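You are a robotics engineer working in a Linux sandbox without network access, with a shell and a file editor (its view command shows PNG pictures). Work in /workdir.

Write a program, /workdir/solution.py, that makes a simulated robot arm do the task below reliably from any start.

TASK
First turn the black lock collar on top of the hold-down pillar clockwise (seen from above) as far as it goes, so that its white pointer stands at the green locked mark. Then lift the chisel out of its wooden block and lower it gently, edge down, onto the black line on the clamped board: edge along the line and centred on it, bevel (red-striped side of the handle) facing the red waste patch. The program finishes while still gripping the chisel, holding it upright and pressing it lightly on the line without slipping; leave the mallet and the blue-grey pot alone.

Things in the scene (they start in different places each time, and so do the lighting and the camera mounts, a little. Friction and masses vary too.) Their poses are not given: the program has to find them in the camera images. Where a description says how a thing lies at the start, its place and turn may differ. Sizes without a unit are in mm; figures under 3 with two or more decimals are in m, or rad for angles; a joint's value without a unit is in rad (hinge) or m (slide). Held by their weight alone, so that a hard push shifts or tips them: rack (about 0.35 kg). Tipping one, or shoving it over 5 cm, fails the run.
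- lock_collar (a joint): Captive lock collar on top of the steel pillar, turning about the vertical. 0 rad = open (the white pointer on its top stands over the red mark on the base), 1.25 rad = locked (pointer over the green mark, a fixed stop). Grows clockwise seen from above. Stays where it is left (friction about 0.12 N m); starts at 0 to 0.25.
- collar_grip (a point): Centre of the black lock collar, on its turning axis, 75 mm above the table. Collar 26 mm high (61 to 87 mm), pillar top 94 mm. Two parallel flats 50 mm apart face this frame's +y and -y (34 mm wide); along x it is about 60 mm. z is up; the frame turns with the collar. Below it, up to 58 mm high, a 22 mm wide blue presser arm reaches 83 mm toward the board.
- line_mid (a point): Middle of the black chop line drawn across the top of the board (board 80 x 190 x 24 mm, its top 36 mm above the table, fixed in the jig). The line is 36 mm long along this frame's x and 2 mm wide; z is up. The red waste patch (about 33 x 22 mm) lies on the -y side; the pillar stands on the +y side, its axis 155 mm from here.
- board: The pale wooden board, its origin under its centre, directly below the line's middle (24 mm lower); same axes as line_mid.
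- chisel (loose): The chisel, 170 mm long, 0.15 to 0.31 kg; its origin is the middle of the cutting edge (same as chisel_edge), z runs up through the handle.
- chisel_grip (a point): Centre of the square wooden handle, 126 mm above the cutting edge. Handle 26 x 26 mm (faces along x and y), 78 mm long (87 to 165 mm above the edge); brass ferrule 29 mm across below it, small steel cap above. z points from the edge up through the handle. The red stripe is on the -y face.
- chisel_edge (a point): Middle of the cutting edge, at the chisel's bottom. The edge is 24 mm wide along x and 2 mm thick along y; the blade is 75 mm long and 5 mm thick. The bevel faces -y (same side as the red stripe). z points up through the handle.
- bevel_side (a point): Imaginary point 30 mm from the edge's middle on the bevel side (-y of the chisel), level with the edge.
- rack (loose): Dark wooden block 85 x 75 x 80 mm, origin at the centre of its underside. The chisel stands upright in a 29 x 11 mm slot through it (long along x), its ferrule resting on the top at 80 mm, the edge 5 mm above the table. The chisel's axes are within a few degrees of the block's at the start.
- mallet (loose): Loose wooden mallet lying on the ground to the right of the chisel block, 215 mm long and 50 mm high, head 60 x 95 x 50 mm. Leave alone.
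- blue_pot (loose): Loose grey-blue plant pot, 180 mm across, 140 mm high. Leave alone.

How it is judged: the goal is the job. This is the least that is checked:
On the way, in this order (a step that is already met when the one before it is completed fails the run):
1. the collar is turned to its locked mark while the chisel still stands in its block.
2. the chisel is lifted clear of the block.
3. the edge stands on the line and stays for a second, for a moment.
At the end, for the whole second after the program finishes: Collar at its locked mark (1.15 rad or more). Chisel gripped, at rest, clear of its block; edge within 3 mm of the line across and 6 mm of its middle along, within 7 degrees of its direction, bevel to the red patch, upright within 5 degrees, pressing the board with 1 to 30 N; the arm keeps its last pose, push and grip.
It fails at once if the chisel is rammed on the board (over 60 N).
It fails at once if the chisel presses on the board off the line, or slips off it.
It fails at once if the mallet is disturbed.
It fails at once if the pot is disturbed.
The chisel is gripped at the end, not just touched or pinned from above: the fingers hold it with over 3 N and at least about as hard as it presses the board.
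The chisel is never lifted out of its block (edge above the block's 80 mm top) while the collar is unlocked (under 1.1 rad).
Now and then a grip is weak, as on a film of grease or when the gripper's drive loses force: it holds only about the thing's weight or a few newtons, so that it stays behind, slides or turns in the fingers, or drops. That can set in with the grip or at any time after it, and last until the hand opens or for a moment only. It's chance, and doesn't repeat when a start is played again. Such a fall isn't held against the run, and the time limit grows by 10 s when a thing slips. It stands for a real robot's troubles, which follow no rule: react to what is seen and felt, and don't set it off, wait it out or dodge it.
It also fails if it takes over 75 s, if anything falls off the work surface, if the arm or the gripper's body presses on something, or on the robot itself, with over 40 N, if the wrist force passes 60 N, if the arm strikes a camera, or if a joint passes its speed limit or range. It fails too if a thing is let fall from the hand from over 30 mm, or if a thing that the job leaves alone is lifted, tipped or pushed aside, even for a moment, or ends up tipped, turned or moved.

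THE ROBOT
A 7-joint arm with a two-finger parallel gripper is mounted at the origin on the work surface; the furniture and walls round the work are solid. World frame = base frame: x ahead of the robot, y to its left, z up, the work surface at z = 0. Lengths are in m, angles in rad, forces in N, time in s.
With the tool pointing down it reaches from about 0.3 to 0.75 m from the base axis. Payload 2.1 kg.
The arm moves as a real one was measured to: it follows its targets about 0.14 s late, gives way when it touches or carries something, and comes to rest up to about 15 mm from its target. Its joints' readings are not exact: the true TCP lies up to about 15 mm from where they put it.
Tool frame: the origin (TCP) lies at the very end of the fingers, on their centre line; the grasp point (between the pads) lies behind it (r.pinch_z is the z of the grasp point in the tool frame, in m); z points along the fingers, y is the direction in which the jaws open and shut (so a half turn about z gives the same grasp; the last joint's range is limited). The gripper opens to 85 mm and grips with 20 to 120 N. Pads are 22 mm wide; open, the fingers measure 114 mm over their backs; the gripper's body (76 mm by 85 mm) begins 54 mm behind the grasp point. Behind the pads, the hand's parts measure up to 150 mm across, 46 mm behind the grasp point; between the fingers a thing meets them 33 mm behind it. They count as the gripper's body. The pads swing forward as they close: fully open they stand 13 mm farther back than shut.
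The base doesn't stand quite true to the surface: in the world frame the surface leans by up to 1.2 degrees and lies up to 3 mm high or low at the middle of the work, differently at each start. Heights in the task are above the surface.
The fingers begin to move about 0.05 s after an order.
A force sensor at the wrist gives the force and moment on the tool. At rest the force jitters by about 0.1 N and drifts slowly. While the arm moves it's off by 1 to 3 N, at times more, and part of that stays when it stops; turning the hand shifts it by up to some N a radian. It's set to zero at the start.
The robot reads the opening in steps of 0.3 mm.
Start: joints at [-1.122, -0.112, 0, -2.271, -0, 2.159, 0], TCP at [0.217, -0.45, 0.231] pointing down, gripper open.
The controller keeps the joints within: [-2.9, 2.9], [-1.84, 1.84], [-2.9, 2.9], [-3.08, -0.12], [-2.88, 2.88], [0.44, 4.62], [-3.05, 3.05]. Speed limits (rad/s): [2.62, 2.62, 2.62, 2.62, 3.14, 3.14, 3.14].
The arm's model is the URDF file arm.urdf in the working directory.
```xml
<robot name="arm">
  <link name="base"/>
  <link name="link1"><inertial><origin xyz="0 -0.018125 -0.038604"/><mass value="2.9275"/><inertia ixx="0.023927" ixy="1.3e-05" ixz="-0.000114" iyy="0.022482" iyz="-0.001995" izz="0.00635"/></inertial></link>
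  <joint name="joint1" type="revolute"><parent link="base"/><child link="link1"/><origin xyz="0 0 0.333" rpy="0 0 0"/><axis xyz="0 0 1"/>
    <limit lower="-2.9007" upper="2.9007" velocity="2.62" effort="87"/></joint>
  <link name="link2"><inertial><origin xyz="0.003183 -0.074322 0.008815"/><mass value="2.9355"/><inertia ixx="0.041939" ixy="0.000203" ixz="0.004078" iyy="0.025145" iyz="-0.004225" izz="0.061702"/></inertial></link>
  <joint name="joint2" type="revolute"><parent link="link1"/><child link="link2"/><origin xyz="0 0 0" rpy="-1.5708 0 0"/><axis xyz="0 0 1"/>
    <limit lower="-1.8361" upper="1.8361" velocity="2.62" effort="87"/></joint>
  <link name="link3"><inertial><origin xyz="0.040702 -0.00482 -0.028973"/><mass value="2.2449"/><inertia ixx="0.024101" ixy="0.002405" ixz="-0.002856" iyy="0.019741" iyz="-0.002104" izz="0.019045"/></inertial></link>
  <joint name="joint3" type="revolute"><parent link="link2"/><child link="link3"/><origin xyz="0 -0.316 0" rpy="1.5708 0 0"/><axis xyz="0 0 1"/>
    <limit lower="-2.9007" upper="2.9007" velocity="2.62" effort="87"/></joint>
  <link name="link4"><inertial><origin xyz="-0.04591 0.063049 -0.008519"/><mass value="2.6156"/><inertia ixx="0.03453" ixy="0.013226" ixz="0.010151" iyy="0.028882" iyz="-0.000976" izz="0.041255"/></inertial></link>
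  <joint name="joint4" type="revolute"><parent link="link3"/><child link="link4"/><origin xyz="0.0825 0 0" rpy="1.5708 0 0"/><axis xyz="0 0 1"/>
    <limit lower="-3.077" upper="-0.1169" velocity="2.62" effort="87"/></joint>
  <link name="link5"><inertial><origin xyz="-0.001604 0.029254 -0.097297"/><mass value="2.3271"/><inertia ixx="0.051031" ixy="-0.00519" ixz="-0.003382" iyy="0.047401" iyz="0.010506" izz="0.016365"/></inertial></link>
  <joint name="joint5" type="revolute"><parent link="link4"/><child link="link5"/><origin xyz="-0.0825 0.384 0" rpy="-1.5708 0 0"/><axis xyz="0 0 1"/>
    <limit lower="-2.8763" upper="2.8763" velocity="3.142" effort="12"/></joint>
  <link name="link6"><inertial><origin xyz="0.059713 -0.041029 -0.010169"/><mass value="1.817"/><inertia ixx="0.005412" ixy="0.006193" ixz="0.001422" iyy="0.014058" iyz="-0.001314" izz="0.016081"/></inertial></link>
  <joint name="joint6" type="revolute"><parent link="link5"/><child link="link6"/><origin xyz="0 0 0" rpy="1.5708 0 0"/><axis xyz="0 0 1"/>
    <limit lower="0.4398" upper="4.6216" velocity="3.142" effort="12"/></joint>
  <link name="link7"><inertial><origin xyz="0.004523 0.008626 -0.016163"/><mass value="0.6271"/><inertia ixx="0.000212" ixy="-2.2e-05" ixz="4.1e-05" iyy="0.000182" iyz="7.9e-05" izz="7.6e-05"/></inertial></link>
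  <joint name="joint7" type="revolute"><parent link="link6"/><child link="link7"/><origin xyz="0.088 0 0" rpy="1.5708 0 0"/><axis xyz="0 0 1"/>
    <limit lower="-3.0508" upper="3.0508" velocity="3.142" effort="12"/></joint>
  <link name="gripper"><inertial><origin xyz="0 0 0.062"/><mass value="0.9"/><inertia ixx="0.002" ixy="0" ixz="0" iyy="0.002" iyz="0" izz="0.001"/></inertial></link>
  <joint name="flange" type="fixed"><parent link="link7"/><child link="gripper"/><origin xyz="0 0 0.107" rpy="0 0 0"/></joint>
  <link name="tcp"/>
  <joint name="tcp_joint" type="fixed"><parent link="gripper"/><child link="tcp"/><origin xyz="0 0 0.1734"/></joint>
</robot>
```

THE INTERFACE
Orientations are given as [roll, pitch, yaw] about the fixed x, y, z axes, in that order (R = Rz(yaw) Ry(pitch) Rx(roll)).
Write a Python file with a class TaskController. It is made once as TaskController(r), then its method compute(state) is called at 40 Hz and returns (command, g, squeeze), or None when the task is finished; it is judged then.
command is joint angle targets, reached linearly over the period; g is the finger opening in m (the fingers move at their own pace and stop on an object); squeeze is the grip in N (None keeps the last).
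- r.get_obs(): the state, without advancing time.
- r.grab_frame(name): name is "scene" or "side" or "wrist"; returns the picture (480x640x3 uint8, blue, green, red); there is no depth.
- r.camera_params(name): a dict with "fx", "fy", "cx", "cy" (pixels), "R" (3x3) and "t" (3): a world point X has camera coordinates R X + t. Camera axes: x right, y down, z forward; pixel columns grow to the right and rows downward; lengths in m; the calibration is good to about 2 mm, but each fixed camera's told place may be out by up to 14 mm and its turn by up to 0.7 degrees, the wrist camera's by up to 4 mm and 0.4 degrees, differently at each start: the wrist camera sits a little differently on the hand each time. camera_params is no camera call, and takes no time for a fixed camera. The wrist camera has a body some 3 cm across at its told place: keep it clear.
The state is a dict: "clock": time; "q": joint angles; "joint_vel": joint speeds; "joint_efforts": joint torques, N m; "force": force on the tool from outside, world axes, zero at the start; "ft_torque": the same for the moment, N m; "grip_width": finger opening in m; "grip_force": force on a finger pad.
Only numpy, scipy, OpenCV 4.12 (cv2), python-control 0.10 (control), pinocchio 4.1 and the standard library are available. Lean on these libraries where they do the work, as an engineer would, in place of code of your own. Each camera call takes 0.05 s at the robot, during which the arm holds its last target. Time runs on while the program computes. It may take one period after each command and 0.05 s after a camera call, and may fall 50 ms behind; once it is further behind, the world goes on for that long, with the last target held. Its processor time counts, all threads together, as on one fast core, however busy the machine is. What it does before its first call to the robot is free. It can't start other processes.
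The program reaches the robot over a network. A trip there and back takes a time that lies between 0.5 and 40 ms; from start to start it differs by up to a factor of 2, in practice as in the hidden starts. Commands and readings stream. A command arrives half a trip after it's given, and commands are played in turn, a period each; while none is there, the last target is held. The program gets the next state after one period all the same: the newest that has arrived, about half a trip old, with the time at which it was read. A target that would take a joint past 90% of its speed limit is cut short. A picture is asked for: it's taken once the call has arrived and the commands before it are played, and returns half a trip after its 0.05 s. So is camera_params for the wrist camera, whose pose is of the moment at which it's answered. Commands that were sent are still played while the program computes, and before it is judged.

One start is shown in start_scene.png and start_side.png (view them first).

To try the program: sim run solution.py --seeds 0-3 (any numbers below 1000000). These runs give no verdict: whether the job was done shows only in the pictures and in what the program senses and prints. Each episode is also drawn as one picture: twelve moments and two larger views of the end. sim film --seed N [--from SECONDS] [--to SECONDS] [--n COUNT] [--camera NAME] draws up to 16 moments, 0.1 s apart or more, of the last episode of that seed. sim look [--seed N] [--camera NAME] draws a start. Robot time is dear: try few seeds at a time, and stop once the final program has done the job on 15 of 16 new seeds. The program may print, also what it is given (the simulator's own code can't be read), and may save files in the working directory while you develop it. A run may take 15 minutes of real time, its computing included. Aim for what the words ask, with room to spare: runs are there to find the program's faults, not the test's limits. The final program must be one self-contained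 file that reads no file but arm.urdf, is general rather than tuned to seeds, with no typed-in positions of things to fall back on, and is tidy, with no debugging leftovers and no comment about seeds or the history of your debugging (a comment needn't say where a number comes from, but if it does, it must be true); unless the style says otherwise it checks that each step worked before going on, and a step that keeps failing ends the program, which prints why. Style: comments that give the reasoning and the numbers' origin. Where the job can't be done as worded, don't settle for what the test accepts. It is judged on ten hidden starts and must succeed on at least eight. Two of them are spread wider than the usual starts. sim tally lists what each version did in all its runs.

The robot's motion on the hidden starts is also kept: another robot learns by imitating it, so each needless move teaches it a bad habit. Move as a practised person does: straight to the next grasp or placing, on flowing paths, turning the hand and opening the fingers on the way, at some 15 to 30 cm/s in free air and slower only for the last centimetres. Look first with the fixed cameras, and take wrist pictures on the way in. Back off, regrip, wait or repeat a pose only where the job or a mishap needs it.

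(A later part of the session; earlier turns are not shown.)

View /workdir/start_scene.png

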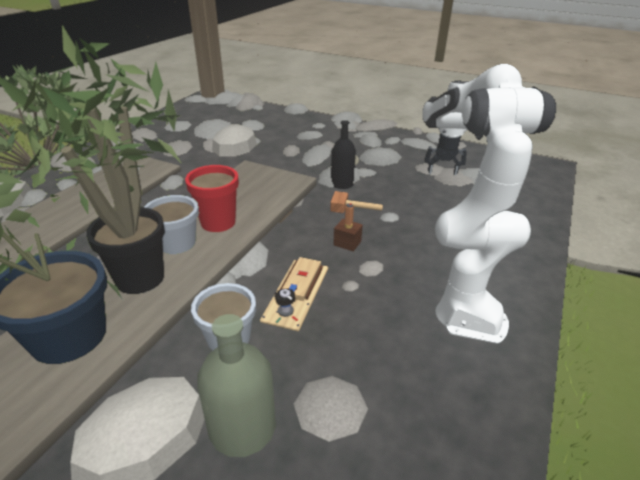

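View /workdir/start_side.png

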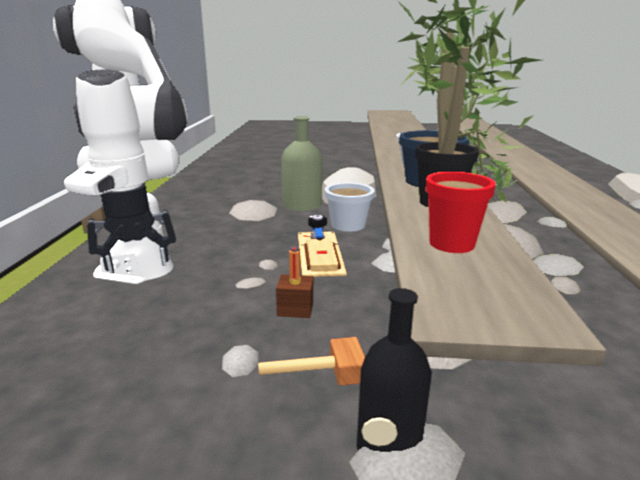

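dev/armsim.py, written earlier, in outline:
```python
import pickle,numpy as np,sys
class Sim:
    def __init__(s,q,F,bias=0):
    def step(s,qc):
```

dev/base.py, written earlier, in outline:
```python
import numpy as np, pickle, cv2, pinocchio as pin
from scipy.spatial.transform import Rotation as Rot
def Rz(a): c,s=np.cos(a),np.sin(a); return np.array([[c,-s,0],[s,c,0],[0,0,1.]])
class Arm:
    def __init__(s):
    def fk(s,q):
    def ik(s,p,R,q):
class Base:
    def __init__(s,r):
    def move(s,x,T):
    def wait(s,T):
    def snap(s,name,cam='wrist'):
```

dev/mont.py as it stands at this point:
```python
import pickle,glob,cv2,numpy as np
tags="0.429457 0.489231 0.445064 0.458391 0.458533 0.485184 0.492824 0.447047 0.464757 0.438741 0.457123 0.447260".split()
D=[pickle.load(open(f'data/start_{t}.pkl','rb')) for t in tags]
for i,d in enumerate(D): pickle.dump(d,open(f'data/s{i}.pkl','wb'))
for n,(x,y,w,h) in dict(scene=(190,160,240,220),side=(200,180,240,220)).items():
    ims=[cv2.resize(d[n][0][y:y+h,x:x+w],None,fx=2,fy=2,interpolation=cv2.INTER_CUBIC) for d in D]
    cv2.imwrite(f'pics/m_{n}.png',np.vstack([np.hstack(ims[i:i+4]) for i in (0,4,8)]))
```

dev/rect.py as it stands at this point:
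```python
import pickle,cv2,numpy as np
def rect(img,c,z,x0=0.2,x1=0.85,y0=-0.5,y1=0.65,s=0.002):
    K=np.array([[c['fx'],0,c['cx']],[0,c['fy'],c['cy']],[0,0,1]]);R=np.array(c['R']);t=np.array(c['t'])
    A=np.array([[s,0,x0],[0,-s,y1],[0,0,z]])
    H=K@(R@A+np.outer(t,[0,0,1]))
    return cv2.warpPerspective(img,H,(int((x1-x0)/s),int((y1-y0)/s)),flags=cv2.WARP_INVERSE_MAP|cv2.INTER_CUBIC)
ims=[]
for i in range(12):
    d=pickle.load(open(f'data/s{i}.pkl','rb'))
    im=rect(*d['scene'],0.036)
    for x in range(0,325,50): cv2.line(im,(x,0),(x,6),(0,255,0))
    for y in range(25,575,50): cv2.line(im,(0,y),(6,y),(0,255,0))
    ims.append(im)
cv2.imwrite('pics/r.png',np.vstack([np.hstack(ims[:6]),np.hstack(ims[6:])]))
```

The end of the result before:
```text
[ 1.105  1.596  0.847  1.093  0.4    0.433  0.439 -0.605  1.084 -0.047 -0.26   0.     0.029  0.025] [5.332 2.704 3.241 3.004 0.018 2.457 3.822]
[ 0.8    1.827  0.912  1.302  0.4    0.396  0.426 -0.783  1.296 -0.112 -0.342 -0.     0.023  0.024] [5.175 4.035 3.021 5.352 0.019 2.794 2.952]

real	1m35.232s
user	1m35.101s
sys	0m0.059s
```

```bash
cd /workdir; cat > dev/motion.py <<'E'
import numpy as np, pinocchio as pin
DT=0.025
DOWN = np.diag([1.0, -1.0, -1.0])
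def rot_z(a): return pin.exp3(np.array([0.0, 0.0, a]))
def frame(R,p):
    T=np.eye(4);T[:3,:3]=R;T[:3,3]=p;return T
def tool_frame(x): return frame(pin.exp3(np.array([x[4], x[5], 0.0])) @ rot_z(x[3]) @ DOWN, x[:3])
class Path:
    def __init__(self, x): self.base=x.copy(); self.strokes=[]
    def add(self, delta, start, duration, ramp=0.5): self.strokes.append((np.array(delta,float),start,duration,min(ramp,duration/2)))
    def at(self,t):
        x=self.base.copy()
        for delta,start,duration,ramp in self.strokes:
            def G(s):
                u=min(max(s/ramp,0),1); return ramp*(u**3-u**4/2)+max(s-ramp,0)
            x+=delta*(G(t-start)-G(t-start-duration+ramp))/(duration-ramp)
        return x
KQ=np.array([40,30,50,25,35,25,10.]);DQ=np.array([4,6,5,5,3,2,1.]);KX=np.r_[[400.]*3,[15.]*3];DX=np.r_[[37.]*3,[2.]*3]
FR=np.array([.8,1.4,.8,1.,.35,.36,.38])
class Servo:
    def __init__(s,arm,q,kp,ki,fs,lam,v0,kd):
        s.arm=arm;s.qd=q.copy();s.I=np.zeros(7);s.p=(kp,ki,fs,lam,v0,kd);s.fl=arm.m.getFrameId('gripper')
    def cmd(s,path,t,q,v):
        kp,ki,fs,lam,v0,kd=s.p
        Q=[];qq=s.qd
        for k in (0,.05,.1):
            T=tool_frame(path.at(t+k)); qq=s.arm.ik(T[:3,3],T[:3,:3],qq);Q.append(qq)
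        s.qd=Q[0]; vd=(Q[2]-Q[0])/.1; ad=(Q[2]-2*Q[1]+Q[0])/.05**2; e=Q[0]-q; ev=vd-.05*ad-v
        J=pin.computeFrameJacobian(s.arm.m,s.arm.d,q,s.fl,pin.LOCAL_WORLD_ALIGNED)
        K=np.diag(KQ)+J.T@(KX[:,None]*J); D=np.diag(DQ)+J.T@(DX[:,None]*J)
        M=pin.crba(s.arm.m,s.arm.d,q); M=np.triu(M)+np.triu(M,1).T+.08*np.eye(7)
        s.I+=ki*DT*(K@e)
        tau=D@vd+M@ad+fs*FR*np.tanh((vd+lam*e)/v0)+s.I
        return Q[1]+np.linalg.solve(K,tau)+kp*e+kd*ev
E
cat > dev/tune.py <<'E'
import sys; sys.path.insert(0,'dev')
from armsim import *; from motion import *
np.set_printoptions(precision=2,suppress=True,linewidth=160)
arm=Arm(); q0=np.array([-1.122,-.112,0,-2.271,0,2.159,0])
def run(par,fsc):
    s=Sim(q0,fsc*np.array([.95,1.7,.88,1.2,.4,.41,.43]),np.array([-.7,1.2,-.1,-.3,0,.03,.02]))
    T=arm.fk(q0); P=Path(np.r_[T[:3,3],-1.122,0,0]); c=Servo(arm,q0,*par)
    P.add([.33,.65,0,1.7,0,0],0,3); P.add([0,0,-.1,0,0,0],2.3,1.3); P.add([.012,-.008,0,.1,0,0],2.8,.7); P.add([0,0,-.065,0,0,0],3.3,1.);P.add([.002,.003,0,0,0,0],3.6,.5)
    P.add([0,0,.12,0,0,0],5,1.);P.add([0,-.2,0,0,0,0],5.7,1.2);P.add([0,0,-.06,0,0,0],6.6,1.);P.add([.002,-.003,0,0,0,0],7.4,.5);P.add([0,0,-.012,0,0,0],7.9,.9,.2)
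    E=[];C=[]
    for i in range(380):
        t=i*DT; E.append((arm.fk(s.q)[:3,3]-P.at(t)[:3])*1e3); qc=c.cmd(P,t,s.q+np.random.randn(7)*3e-5,s.v+np.random.randn(7)*1.5e-3); C.append(qc); s.step(qc)
    E=np.array(E); n=np.linalg.norm(E[:,:2],axis=1); C=np.array(C)
    return np.r_[n[:150].max(),n[150:200].max(),n[200:228].max(),n[300:330].max(),n[330:360].max(),n[-1],abs(E[165:200,2]).max(),np.abs(np.diff(C,2,axis=0)).mean()*1e3]
for par in [(0,0,0,0,1,0),(0,2,0,0,1,0),(1,3,0,0,1,.05),(0,2,.8,4,.02,0),(.5,3,.8,4,.02,0),(1,3,.8,4,.02,.05),(1,4,.8,6,.015,.05),(1.5,6,.8,6,.015,.1),(1,5,.8,4,.01,.08),(1,5,.8,2,.01,.08),(2,8,.7,4,.02,.15)]:
    print(par,run(par,1),run(par,.7))
E
OMP_NUM_THREADS=1 python3 dev/tune.py
```

```text
(0, 0, 0, 0, 1, 0) [9.65 2.61 3.39 2.73 2.41 2.39 1.69 0.18] [7.41 1.23 3.04 1.61 1.47 1.47 0.39 0.18]
(0, 2, 0, 0, 1, 0) [11.13  4.4   3.49  5.92  3.77  0.23  1.25  0.18] [7.97 3.52 1.72 4.09 2.63 0.24 1.3  0.18]
(1, 3, 0, 0, 1, 0.05) [6.33 2.38 1.66 2.49 1.81 0.8  0.86 0.3 ] [4.52 1.69 1.07 2.16 1.49 0.47 0.7  0.3 ]
(0, 2, 0.8, 4, 0.02, 0) [3.46 1.72 1.12 2.65 1.09 0.6  1.59 0.34] [3.02 1.   1.04 1.34 0.84 0.36 1.39 0.35]
(0.5, 3, 0.8, 4, 0.02, 0) [2.96 1.81 0.98 1.85 0.75 0.24 0.92 0.37] [2.08 0.94 0.83 1.03 0.84 0.21 0.94 0.37]
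(1, 3, 0.8, 4, 0.02, 0.05) [1.93 1.5  0.74 2.16 1.04 0.19 0.83 0.42] [1.69 0.87 0.39 1.   0.83 0.19 0.71 0.43]
(1, 4, 0.8, 6, 0.015, 0.05) [2.06 1.3  0.68 1.81 0.65 0.31 0.67 0.48] [1.58 0.68 0.42 0.62 0.65 0.14 0.57 0.5 ]
(1.5, 6, 0.8, 6, 0.015, 0.1) [1.68 1.11 0.49 1.36 0.78 0.18 0.56 0.6 ] [1.26 0.51 0.3  0.52 0.5  0.05 0.53 0.61]
(1, 5, 0.8, 4, 0.01, 0.08) [1.96 1.17 0.49 1.53 0.66 0.33 0.62 0.59] [1.55 0.4  0.34 0.46 0.41 0.12 0.64 0.61]
(1, 5, 0.8, 2, 0.01, 0.08) [1.95 1.11 0.48 1.62 0.38 0.32 0.62 0.59] [1.61 0.39 0.32 0.58 0.51 0.07 0.63 0.59]
(2, 8, 0.7, 4, 0.02, 0.15) [1.85 1.17 0.52 1.52 0.59 0.27 0.57 0.76] [1.14 0.63 0.3  0.76 0.7  0.02 0.54 0.78]
```

```bash
cd /workdir; cat > dev/vis.py <<'E'
import numpy as np, cv2, pinocchio as pin
def rot_z(a): return pin.exp3(np.array([0.0, 0.0, a]))
def frame(R,p):
    T=np.eye(4);T[:3,:3]=R;T[:3,3]=p;return T
def apply(T,P): return P@T[:3,:3].T+T[:3,3]
class View:
    def __init__(s,im,c,T=None):
        s.im=im.astype(np.float32); s.f=np.array([c['fx'],c['fy']]); s.c=np.array([c['cx'],c['cy']]); s.T=frame(c['R'],c['t']) if T is None else T
    def project(s,P):
        X=apply(s.T,P); return X[...,:2]/X[...,2:]*s.f+s.c
    def on_plane(s,uv,z):
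        W=np.linalg.inv(s.T); d=W[:3,:3]@np.r_[(np.array(uv)-s.c)/s.f,1]; return W[:3,3]+d*(z-W[2,3])/d[2]
    def sample(s,uv):
        uv=uv.astype(np.float32); return cv2.remap(s.im,uv[...,0],uv[...,1],cv2.INTER_LINEAR)
def seg(a,b,out,ch,n,trim=.1):
    a,b=np.array(a,float),np.array(b,float); u=np.linspace(trim,1-trim,n)[:,None]
    return np.c_[(a+u*(b-a))*1e-3,np.tile(np.r_[(b-a)/np.linalg.norm(b-a),out,ch],(n,1))]
def rect(x0,x1,y0,y1,z,ch,nx,ny,trim=.12):
    return np.vstack([seg((x0,y0,z),(x1,y0,z),(0,-1,0),ch,nx,trim),seg((x0,y1,z),(x1,y1,z),(0,1,0),ch,nx,trim),seg((x0,y0,z),(x0,y1,z),(-1,0,0),ch,ny,trim),seg((x1,y0,z),(x1,y1,z),(1,0,0),ch,ny,trim)])
def circ(x,y,z,r,ch,n):
    a=np.arange(n)*2*np.pi/n; o=np.c_[np.cos(a),np.sin(a),0*a]
    return np.c_[(o*r+[x,y,z])*1e-3,np.c_[-o[:,1],o[:,0],0*a],o,np.tile(ch,(n,1))]
def search(v,E,T,reach,thr=6):
    uv=v.project(apply(T,E[:,:3])); t=v.project(apply(T,E[:,:3]+1e-4*E[:,3:6]))-uv; o=v.project(apply(T,E[:,:3]+1e-4*E[:,6:9]))-uv
    n=t[:,::-1]*[1,-1]; n/=np.linalg.norm(n,axis=1)[:,None]; n*=np.sign((n*o).sum(1))[:,None]
    k=np.arange(-reach-2,reach+2.1,.5); p=(v.sample(uv[:,None]+k[None,:,None]*n[:,None])*E[:,None,9:12]).sum(2)
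    g=(p[:,4:]-p[:,:-4])/2; k=k[2:-2]; i=np.clip(g.argmax(1),1,len(k)-2); r=np.arange(len(E)); a,b,c=g[r,i-1],g[r,i],g[r,i+1]
    d=k[i]+.25*(a-c)/np.minimum(a-2*b+c,-1e-6); ok=(b>thr)&(b>=a)&(b>=c)&(uv>reach+3).all(1)&(uv<np.array([640,480])-reach-3).all(1)
    return uv+d[:,None]*n,n,ok
def draw(v,E,T,ok=None,sc=3):
    im=cv2.resize(v.im.astype(np.uint8),None,fx=sc,fy=sc,interpolation=cv2.INTER_CUBIC)
    for i,p in enumerate((v.project(apply(T,E[:,:3]))+.5)*sc-.5):
        if abs(p).max()<1e4: cv2.circle(im,tuple(np.round(p).astype(int).tolist()),1,(0,255,0) if ok is None or ok[i] else (255,0,255),-1)
    return im
E
cat > dev/r3.py <<'E'
import sys,pickle; sys.path.insert(0,'dev'); from vis import *
d=pickle.load(open('data/p1_0.458391.pkl','rb')); p={x['name']:x for x in d['pics']}
v=View(p['l15']['im'],p['l15']['cam'])
a,b=v.on_plane((1576-1280,678-480),.036),v.on_plane((1579-1280,730-480),.036); yaw=np.arctan2(*(b-a)[1::-1]); T=frame(rot_z(yaw),(a+b)/2-[0,0,.036]); print(T,yaw)
Ti=np.linalg.inv(T)
for n,uv,z in [('base',(1414,611),12),('base',(1446,787),12),('base',(1900,576),12),('blue',(1699,686),56),('blue',(1701,722),56),('washer',(1888,712),94),('patch',(1538,680),36),('patch',(1575,729),36),('redmark',(1849,603),12),('redmark',(1830,637),12),('rail',(1438,631),24),('rail',(1705,613),24),('board',(1420,651),36),('board',(1725,631),36)]:
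    print(n,(apply(Ti,v.on_plane(np.array(uv)-[1280,480],z/1e3))*1e3).round(1))
S=[pickle.load(open(f'data/s{i}.pkl','rb'))['wrist'][0] for i in range(12)]
ims=[cv2.resize((255*(np.hstack([s[290:470,40:170],s[290:470,350:450]])/255.)**.6).astype(np.uint8),None,fx=2,fy=2,interpolation=cv2.INTER_CUBIC) for s in S]
cv2.imwrite('pics/r.png',np.vstack([np.hstack(ims[i:i+4]) for i in (0,4,8)]))
E
python3 dev/r3.py
```

View /workdir/pics/r.png

```text
[[ 9.98315492e-01 -5.80187824e-02  0.00000000e+00  5.59862198e-01]
 [ 5.80187824e-02  9.98315492e-01  0.00000000e+00  4.85122952e-02]
 [ 0.00000000e+00  0.00000000e+00  1.00000000e+00  6.93889390e-18]
 [ 0.00000000e+00  0.00000000e+00  0.00000000e+00  1.00000000e+00]] 0.058051382105661506
base [ -61.6 -104.6   12. ]
base [  67.2 -103.8   12. ]
base [-69.1 209.8  12. ]
blue [-13.8  72.1  56. ]
blue [ 8.4 74.2 56. ]
washer [ -6.1 155.7  94. ]
patch [-17.2 -24.   36. ]
patch [16.6 -2.6 36. ]
redmark [-53.8 179.7  12. ]
redmark [-32.3 170.4  12. ]
rail [-49.2 -86.4  24. ]
rail [-52.6  82.7  24. ]
board [-38.7 -94.9  36. ]
board [-42.3  92.   36. ]
```

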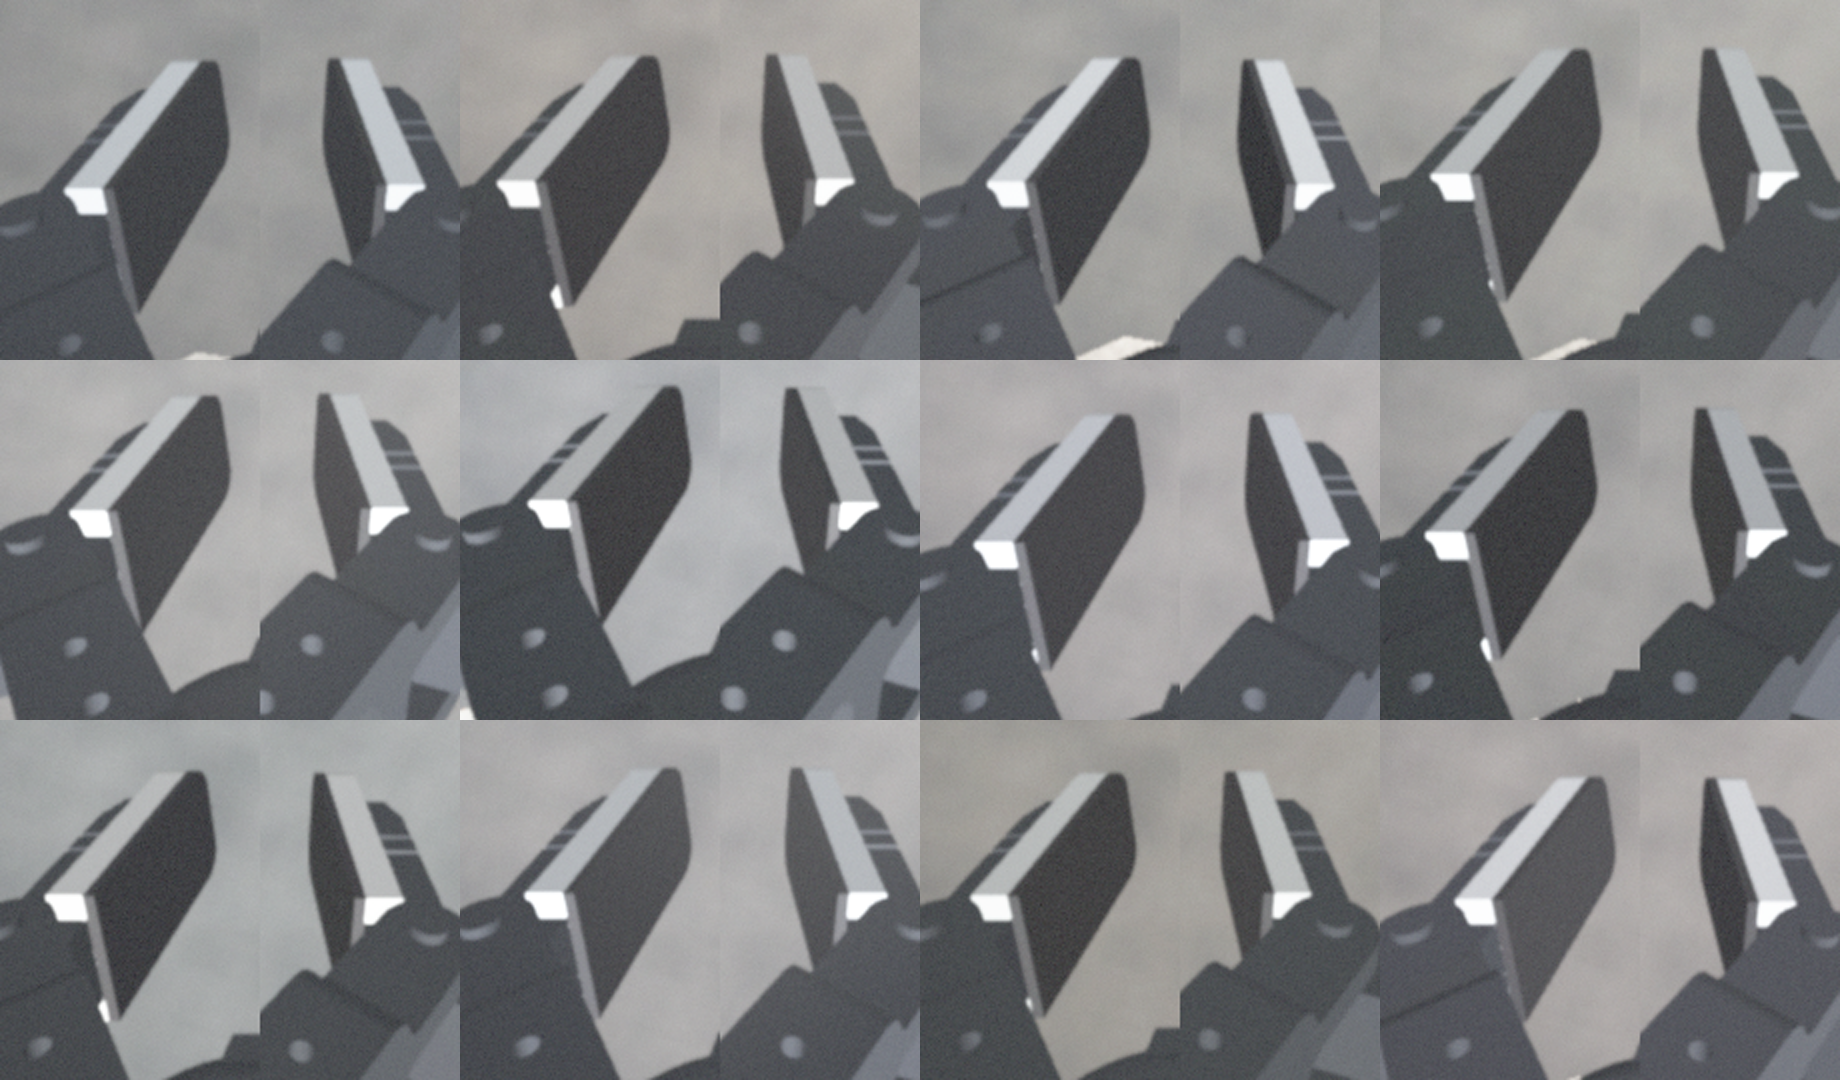

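```bash
cd /workdir; cat >> dev/vis.py <<'E'
def bump(T,p): return T@frame(pin.exp3(np.array(p[3:])),p[:3])
def bundle(model,dims,dsig,views,Ts,sig,reaches=(10,6,4,3,2),thr=6):
    from scipy.optimize import least_squares
    nd=len(dims); x=np.r_[dims,np.zeros(6*len(views))]; x0=x.copy(); sg=np.r_[dsig,np.tile(sig,len(views))]
    for reach in reaches:
        E=model(x[:nd]); obs=[search(v,E,bump(T,x[nd+6*i:nd+6*i+6]),reach,thr) for i,(v,T) in enumerate(zip(views,Ts))]
        def res(x):
            E=model(x[:nd]); o=[]
            for i,(v,T) in enumerate(zip(views,Ts)):
                uv,n,ok=obs[i]; r=((v.project(apply(bump(T,x[nd+6*i:nd+6*i+6]),E[:,:3]))-uv)*n).sum(1)[ok]/(reach/4); o.append(np.sign(r)*np.sqrt(np.log1p(r*r)+1e-12))
            return np.concatenate(o+[(x-x0)/sg])
        r=least_squares(res,x,x_scale=sg,max_nfev=15); x=r.x
    print('dims',x[:nd].round(2),'rms',r.fun.std()/2)
    return x[:nd],[bump(T,x[nd+6*i:nd+6*i+6]) for i,T in enumerate(Ts)],x[nd:].reshape(-1,6),obs
E
cat > dev/cal.py <<'E'
import sys,pickle; sys.path.insert(0,'dev'); from vis import *; from base import Arm
np.set_printoptions(precision=2,suppress=True,linewidth=160)
arm=Arm(); G=(1/3,)*3; NG=(-1/3,)*3
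def pads(d):
    zt,zr,yn,xf,xn=d; E=[]
    for s in (-1,1):
        y=42.75*s
        E+=[seg((-7,y,zt),(7,y,zt),(0,0,1),G,6),seg((xf,y,zt-6),(xf,y,zt-22),(1,0,0),G,6),seg((xn,yn*s,zt-6),(xn,yn*s,zr+2),(0,s,0),G,6),seg((xn,45*s,zr),(xn,48.5*s,zr),(0,0,-1),G,4)]
    return np.vstack(E)
V=[]
for i in range(12):
    d=pickle.load(open(f'data/s{i}.pkl','rb')); v=View(*d['wrist']); v.T=v.T@arm.fk(d['st']['q']); V.append(v)
print(np.linalg.inv(V[0].T))
dims,Ts,P,obs=bundle(pads,[-13,-50,44.5,11,-11],[3,3,1,.5,.5],V,[np.eye(4)]*12,[.002]*3+[.004]*3,(18,10,6,3,2))
print(P*1e3,P.mean(0)*1e3)
cv2.imwrite('pics/r.png',np.vstack([np.hstack([draw(V[i+k],pads(dims),Ts[i+k],obs[i+k][2],2)[580:920,80:900] for k in (0,1)]) for i in (0,2,4,6)]))
def jig(d):
    pw,p0,p1,bw,b0,b1,aw,az,ay,wr,wz,ly=d
    return np.vstack([rect(-pw,pw,p0,p1,36,(0,1,0),8,6)[np.r_[0:8,16:28]],seg((-15,ly,36),(15,ly,36),(0,1,0),(0,0,1),8),seg((-15,-ly,36),(15,-ly,36),(0,-1,0),(0,0,1),8),rect(-bw,bw,b0,b1,12,(0,0,-1),10,20),
      seg((-aw,ay+3,az),(-aw,110,az),(-1,0,0),(-1,0,1),8),seg((aw,ay+3,az),(aw,110,az),(1,0,0),(-1,0,1),8),circ(0,155,wz,wr,NG,24),circ(0,155,94,6,G,12)])
V=[];Ts=[]
for tag,(x,y,a) in {'0.458391':(.560,.0485,.075),'0.485184':(.514,.052,-.10)}.items():
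    d=pickle.load(open(f'data/p1_{tag}.pkl','rb')); p={x['name']:x for x in d['pics']}
    for n in ('l26','l15','p24','p13'): V.append(View(p[n]['im'],p[n]['cam'])); Ts.append(frame(rot_z(a),[x,y,0]))
d0=[16.5,-24,-2,65,-105,210,11,57,73,16,92,1]
_,Ts,_,_=bundle(jig,d0,[.01]*12,V,Ts,[.01]*3+[.01,.01,.05],(25,15,8))
dims,Ts,P,obs=bundle(jig,d0,[1,1,1,3,3,3,1,2,1,2,3,.1],V,Ts,[.01]*3+[.01,.01,.05],(8,5,3,2))
for T in Ts: print(T[:3,3]*1e3,(T@[0,.155,.075,1])[:3]*1e3,np.degrees(pin.log3(T[:3,:3])))
cv2.imwrite('pics/a.png',np.vstack([np.hstack([draw(V[i+k],jig(dims),Ts[i+k],obs[i+k][2],2)[:700,300:] for k in (0,1)]) for i in (0,2,6)]))
def rack(d):
    a,b,cr,cz,mw,m0,m1,dx,dy=d
    return np.vstack([rect(-a,a,-b,b,80,(.6,0,-1),10,10),circ(dx,dy,cz,cr,(-1,0,1),20),rect(dx-mw,dx+mw,dy+m0,dy+m1,cz+.3,(0,1,-1),4,6,.2)])
for tag,(x,y,a) in {'0.458391':(.397+.0535/5-.0108+.0104,-.185,.30),'0.485184':(.608,-.327,-.41)}.items():
    d=pickle.load(open(f'data/p1_{tag}.pkl','rb')); p={x['name']:x for x in d['pics']}
    V=[View(p[n]['im'],p[n]['cam']) for n in ('c30','c21')]; Ts=[frame(rot_z(a),[x,y,0])]*2
    d0=[42.5,37.5,12.5,175,3.2,-13,-1,0,0]
    _,Ts,_,_=bundle(rack,d0,[.01]*9,V,Ts,[.01]*3+[.01,.01,.05],(20,12,8))
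    dims,Ts,P,obs=bundle(rack,d0,[.05,.05,1,.5,1,1,1,2,2],V,Ts,[.01]*3+[.01,.01,.05],(8,5,3,2))
    for T in Ts: print(T[:3,3]*1e3,np.degrees(pin.log3(T[:3,:3])))
    cv2.imwrite(f'pics/b{tag[3]}.png',np.hstack([draw(V[k],rack(dims),Ts[k],obs[k][2],4)[400:1250,750:1600] for k in (0,1)]))
E
OMP_NUM_THREADS=1 python3 dev/cal.py
```

View /workdir/pics/r.png

View /workdir/pics/a.png

View /workdir/pics/b8.png

```text
[[ 0.    0.95  0.32 -0.08]
 [-1.    0.   -0.   -0.02]
 [-0.   -0.32  0.95 -0.14]
 [ 0.    0.    0.    1.  ]]
dims [-13.83 -50.93  44.21  11.2  -10.75] rms 0.16163145356462677
[[ 1.86 -1.16 -1.41 -4.07 -1.34 -1.82]
 [ 1.33  2.74 -0.73 -1.07 -0.97 -1.19]
 [ 2.71 -0.54  0.42  3.85 -1.11  2.72]
 [-0.54 -0.05 -1.74 -2.03  0.56 -0.23]
 [-0.68  0.02  3.17 -1.45  2.41 -2.45]
 [-2.9  -0.96  1.91  1.5   2.25  3.62]
 [-0.17 -1.18 -2.89 -1.07  1.4  -1.33]
 [-0.01  1.13 -0.82  0.25  2.32 -2.64]
 [ 0.68  1.35 -0.76  3.73  0.75  4.55]
 [-0.27 -1.57 -0.94  1.07 -2.71  2.13]
 [ 2.2   2.59  1.71 -2.18 -1.39 -1.42]
 [ 3.05 -1.16  1.3   5.27 -0.09  1.31]] [ 0.61  0.1  -0.06  0.32  0.17  0.27]
dims [  16.5  -24.    -2.    65.  -105.   210.    11.    57.    73.    16.    92.     1. ] rms 0.2224880388979062
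dims [  16.21  -22.63   -2.     64.39 -103.7   213.82   10.94   55.28   73.     15.58   92.36    0.89] rms 0.2531861079405043
[560.04  45.31   2.01] [546.26 200.2   75.98] [-0.33 -1.14  4.54]
[559.11  47.13   2.51] [545.43 202.34  75.82] [-0.58 -0.95  4.6 ]
[562.99  47.26   2.47] [548.81 201.52  77.64] [ 0.13 -1.34  4.6 ]
[561.81  48.39   2.13] [547.81 202.94  76.74] [-0.09 -1.18  4.61]
[499.48  50.93  -0.22] [515.2  204.29  76.47] [ 0.64  0.12 -5.78]
[498.76  52.96  -0.84] [514.47 206.14  76.23] [ 0.79  0.33 -5.67]
[501.96  49.78  -0.3 ] [517.39 202.72  77.29] [ 0.97  0.06 -5.71]
[501.27  51.22  -1.37] [516.97 204.26  75.97] [ 0.88  0.2  -5.73]
dims [ 42.5  37.5  12.5 175.    3.2 -13.   -1.   -0.    0. ] rms 0.21112024358066908
dims [ 42.51  37.49  12.29 175.03   3.18 -13.05  -0.76  -0.13   0.23] rms 0.2613446313004742
[ 394.37 -187.05   -2.01] [-0.62 -1.11 17.1 ]
[ 394.58 -185.35   -1.98] [-0.59 -1.13 17.08]
dims [ 42.5  37.5  12.5 175.    3.2 -13.   -1.   -0.    0. ] rms 0.22905030675761096
dims [ 42.5   37.5   13.23 174.96   3.2  -13.    -1.    -2.55   0.39] rms 0.16350866297355796
[ 618.15 -315.18   -6.74] [ -0.23  -0.5  -23.7 ]
[ 617.72 -313.96   -6.66] [ -0.08   0.   -23.67]
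```

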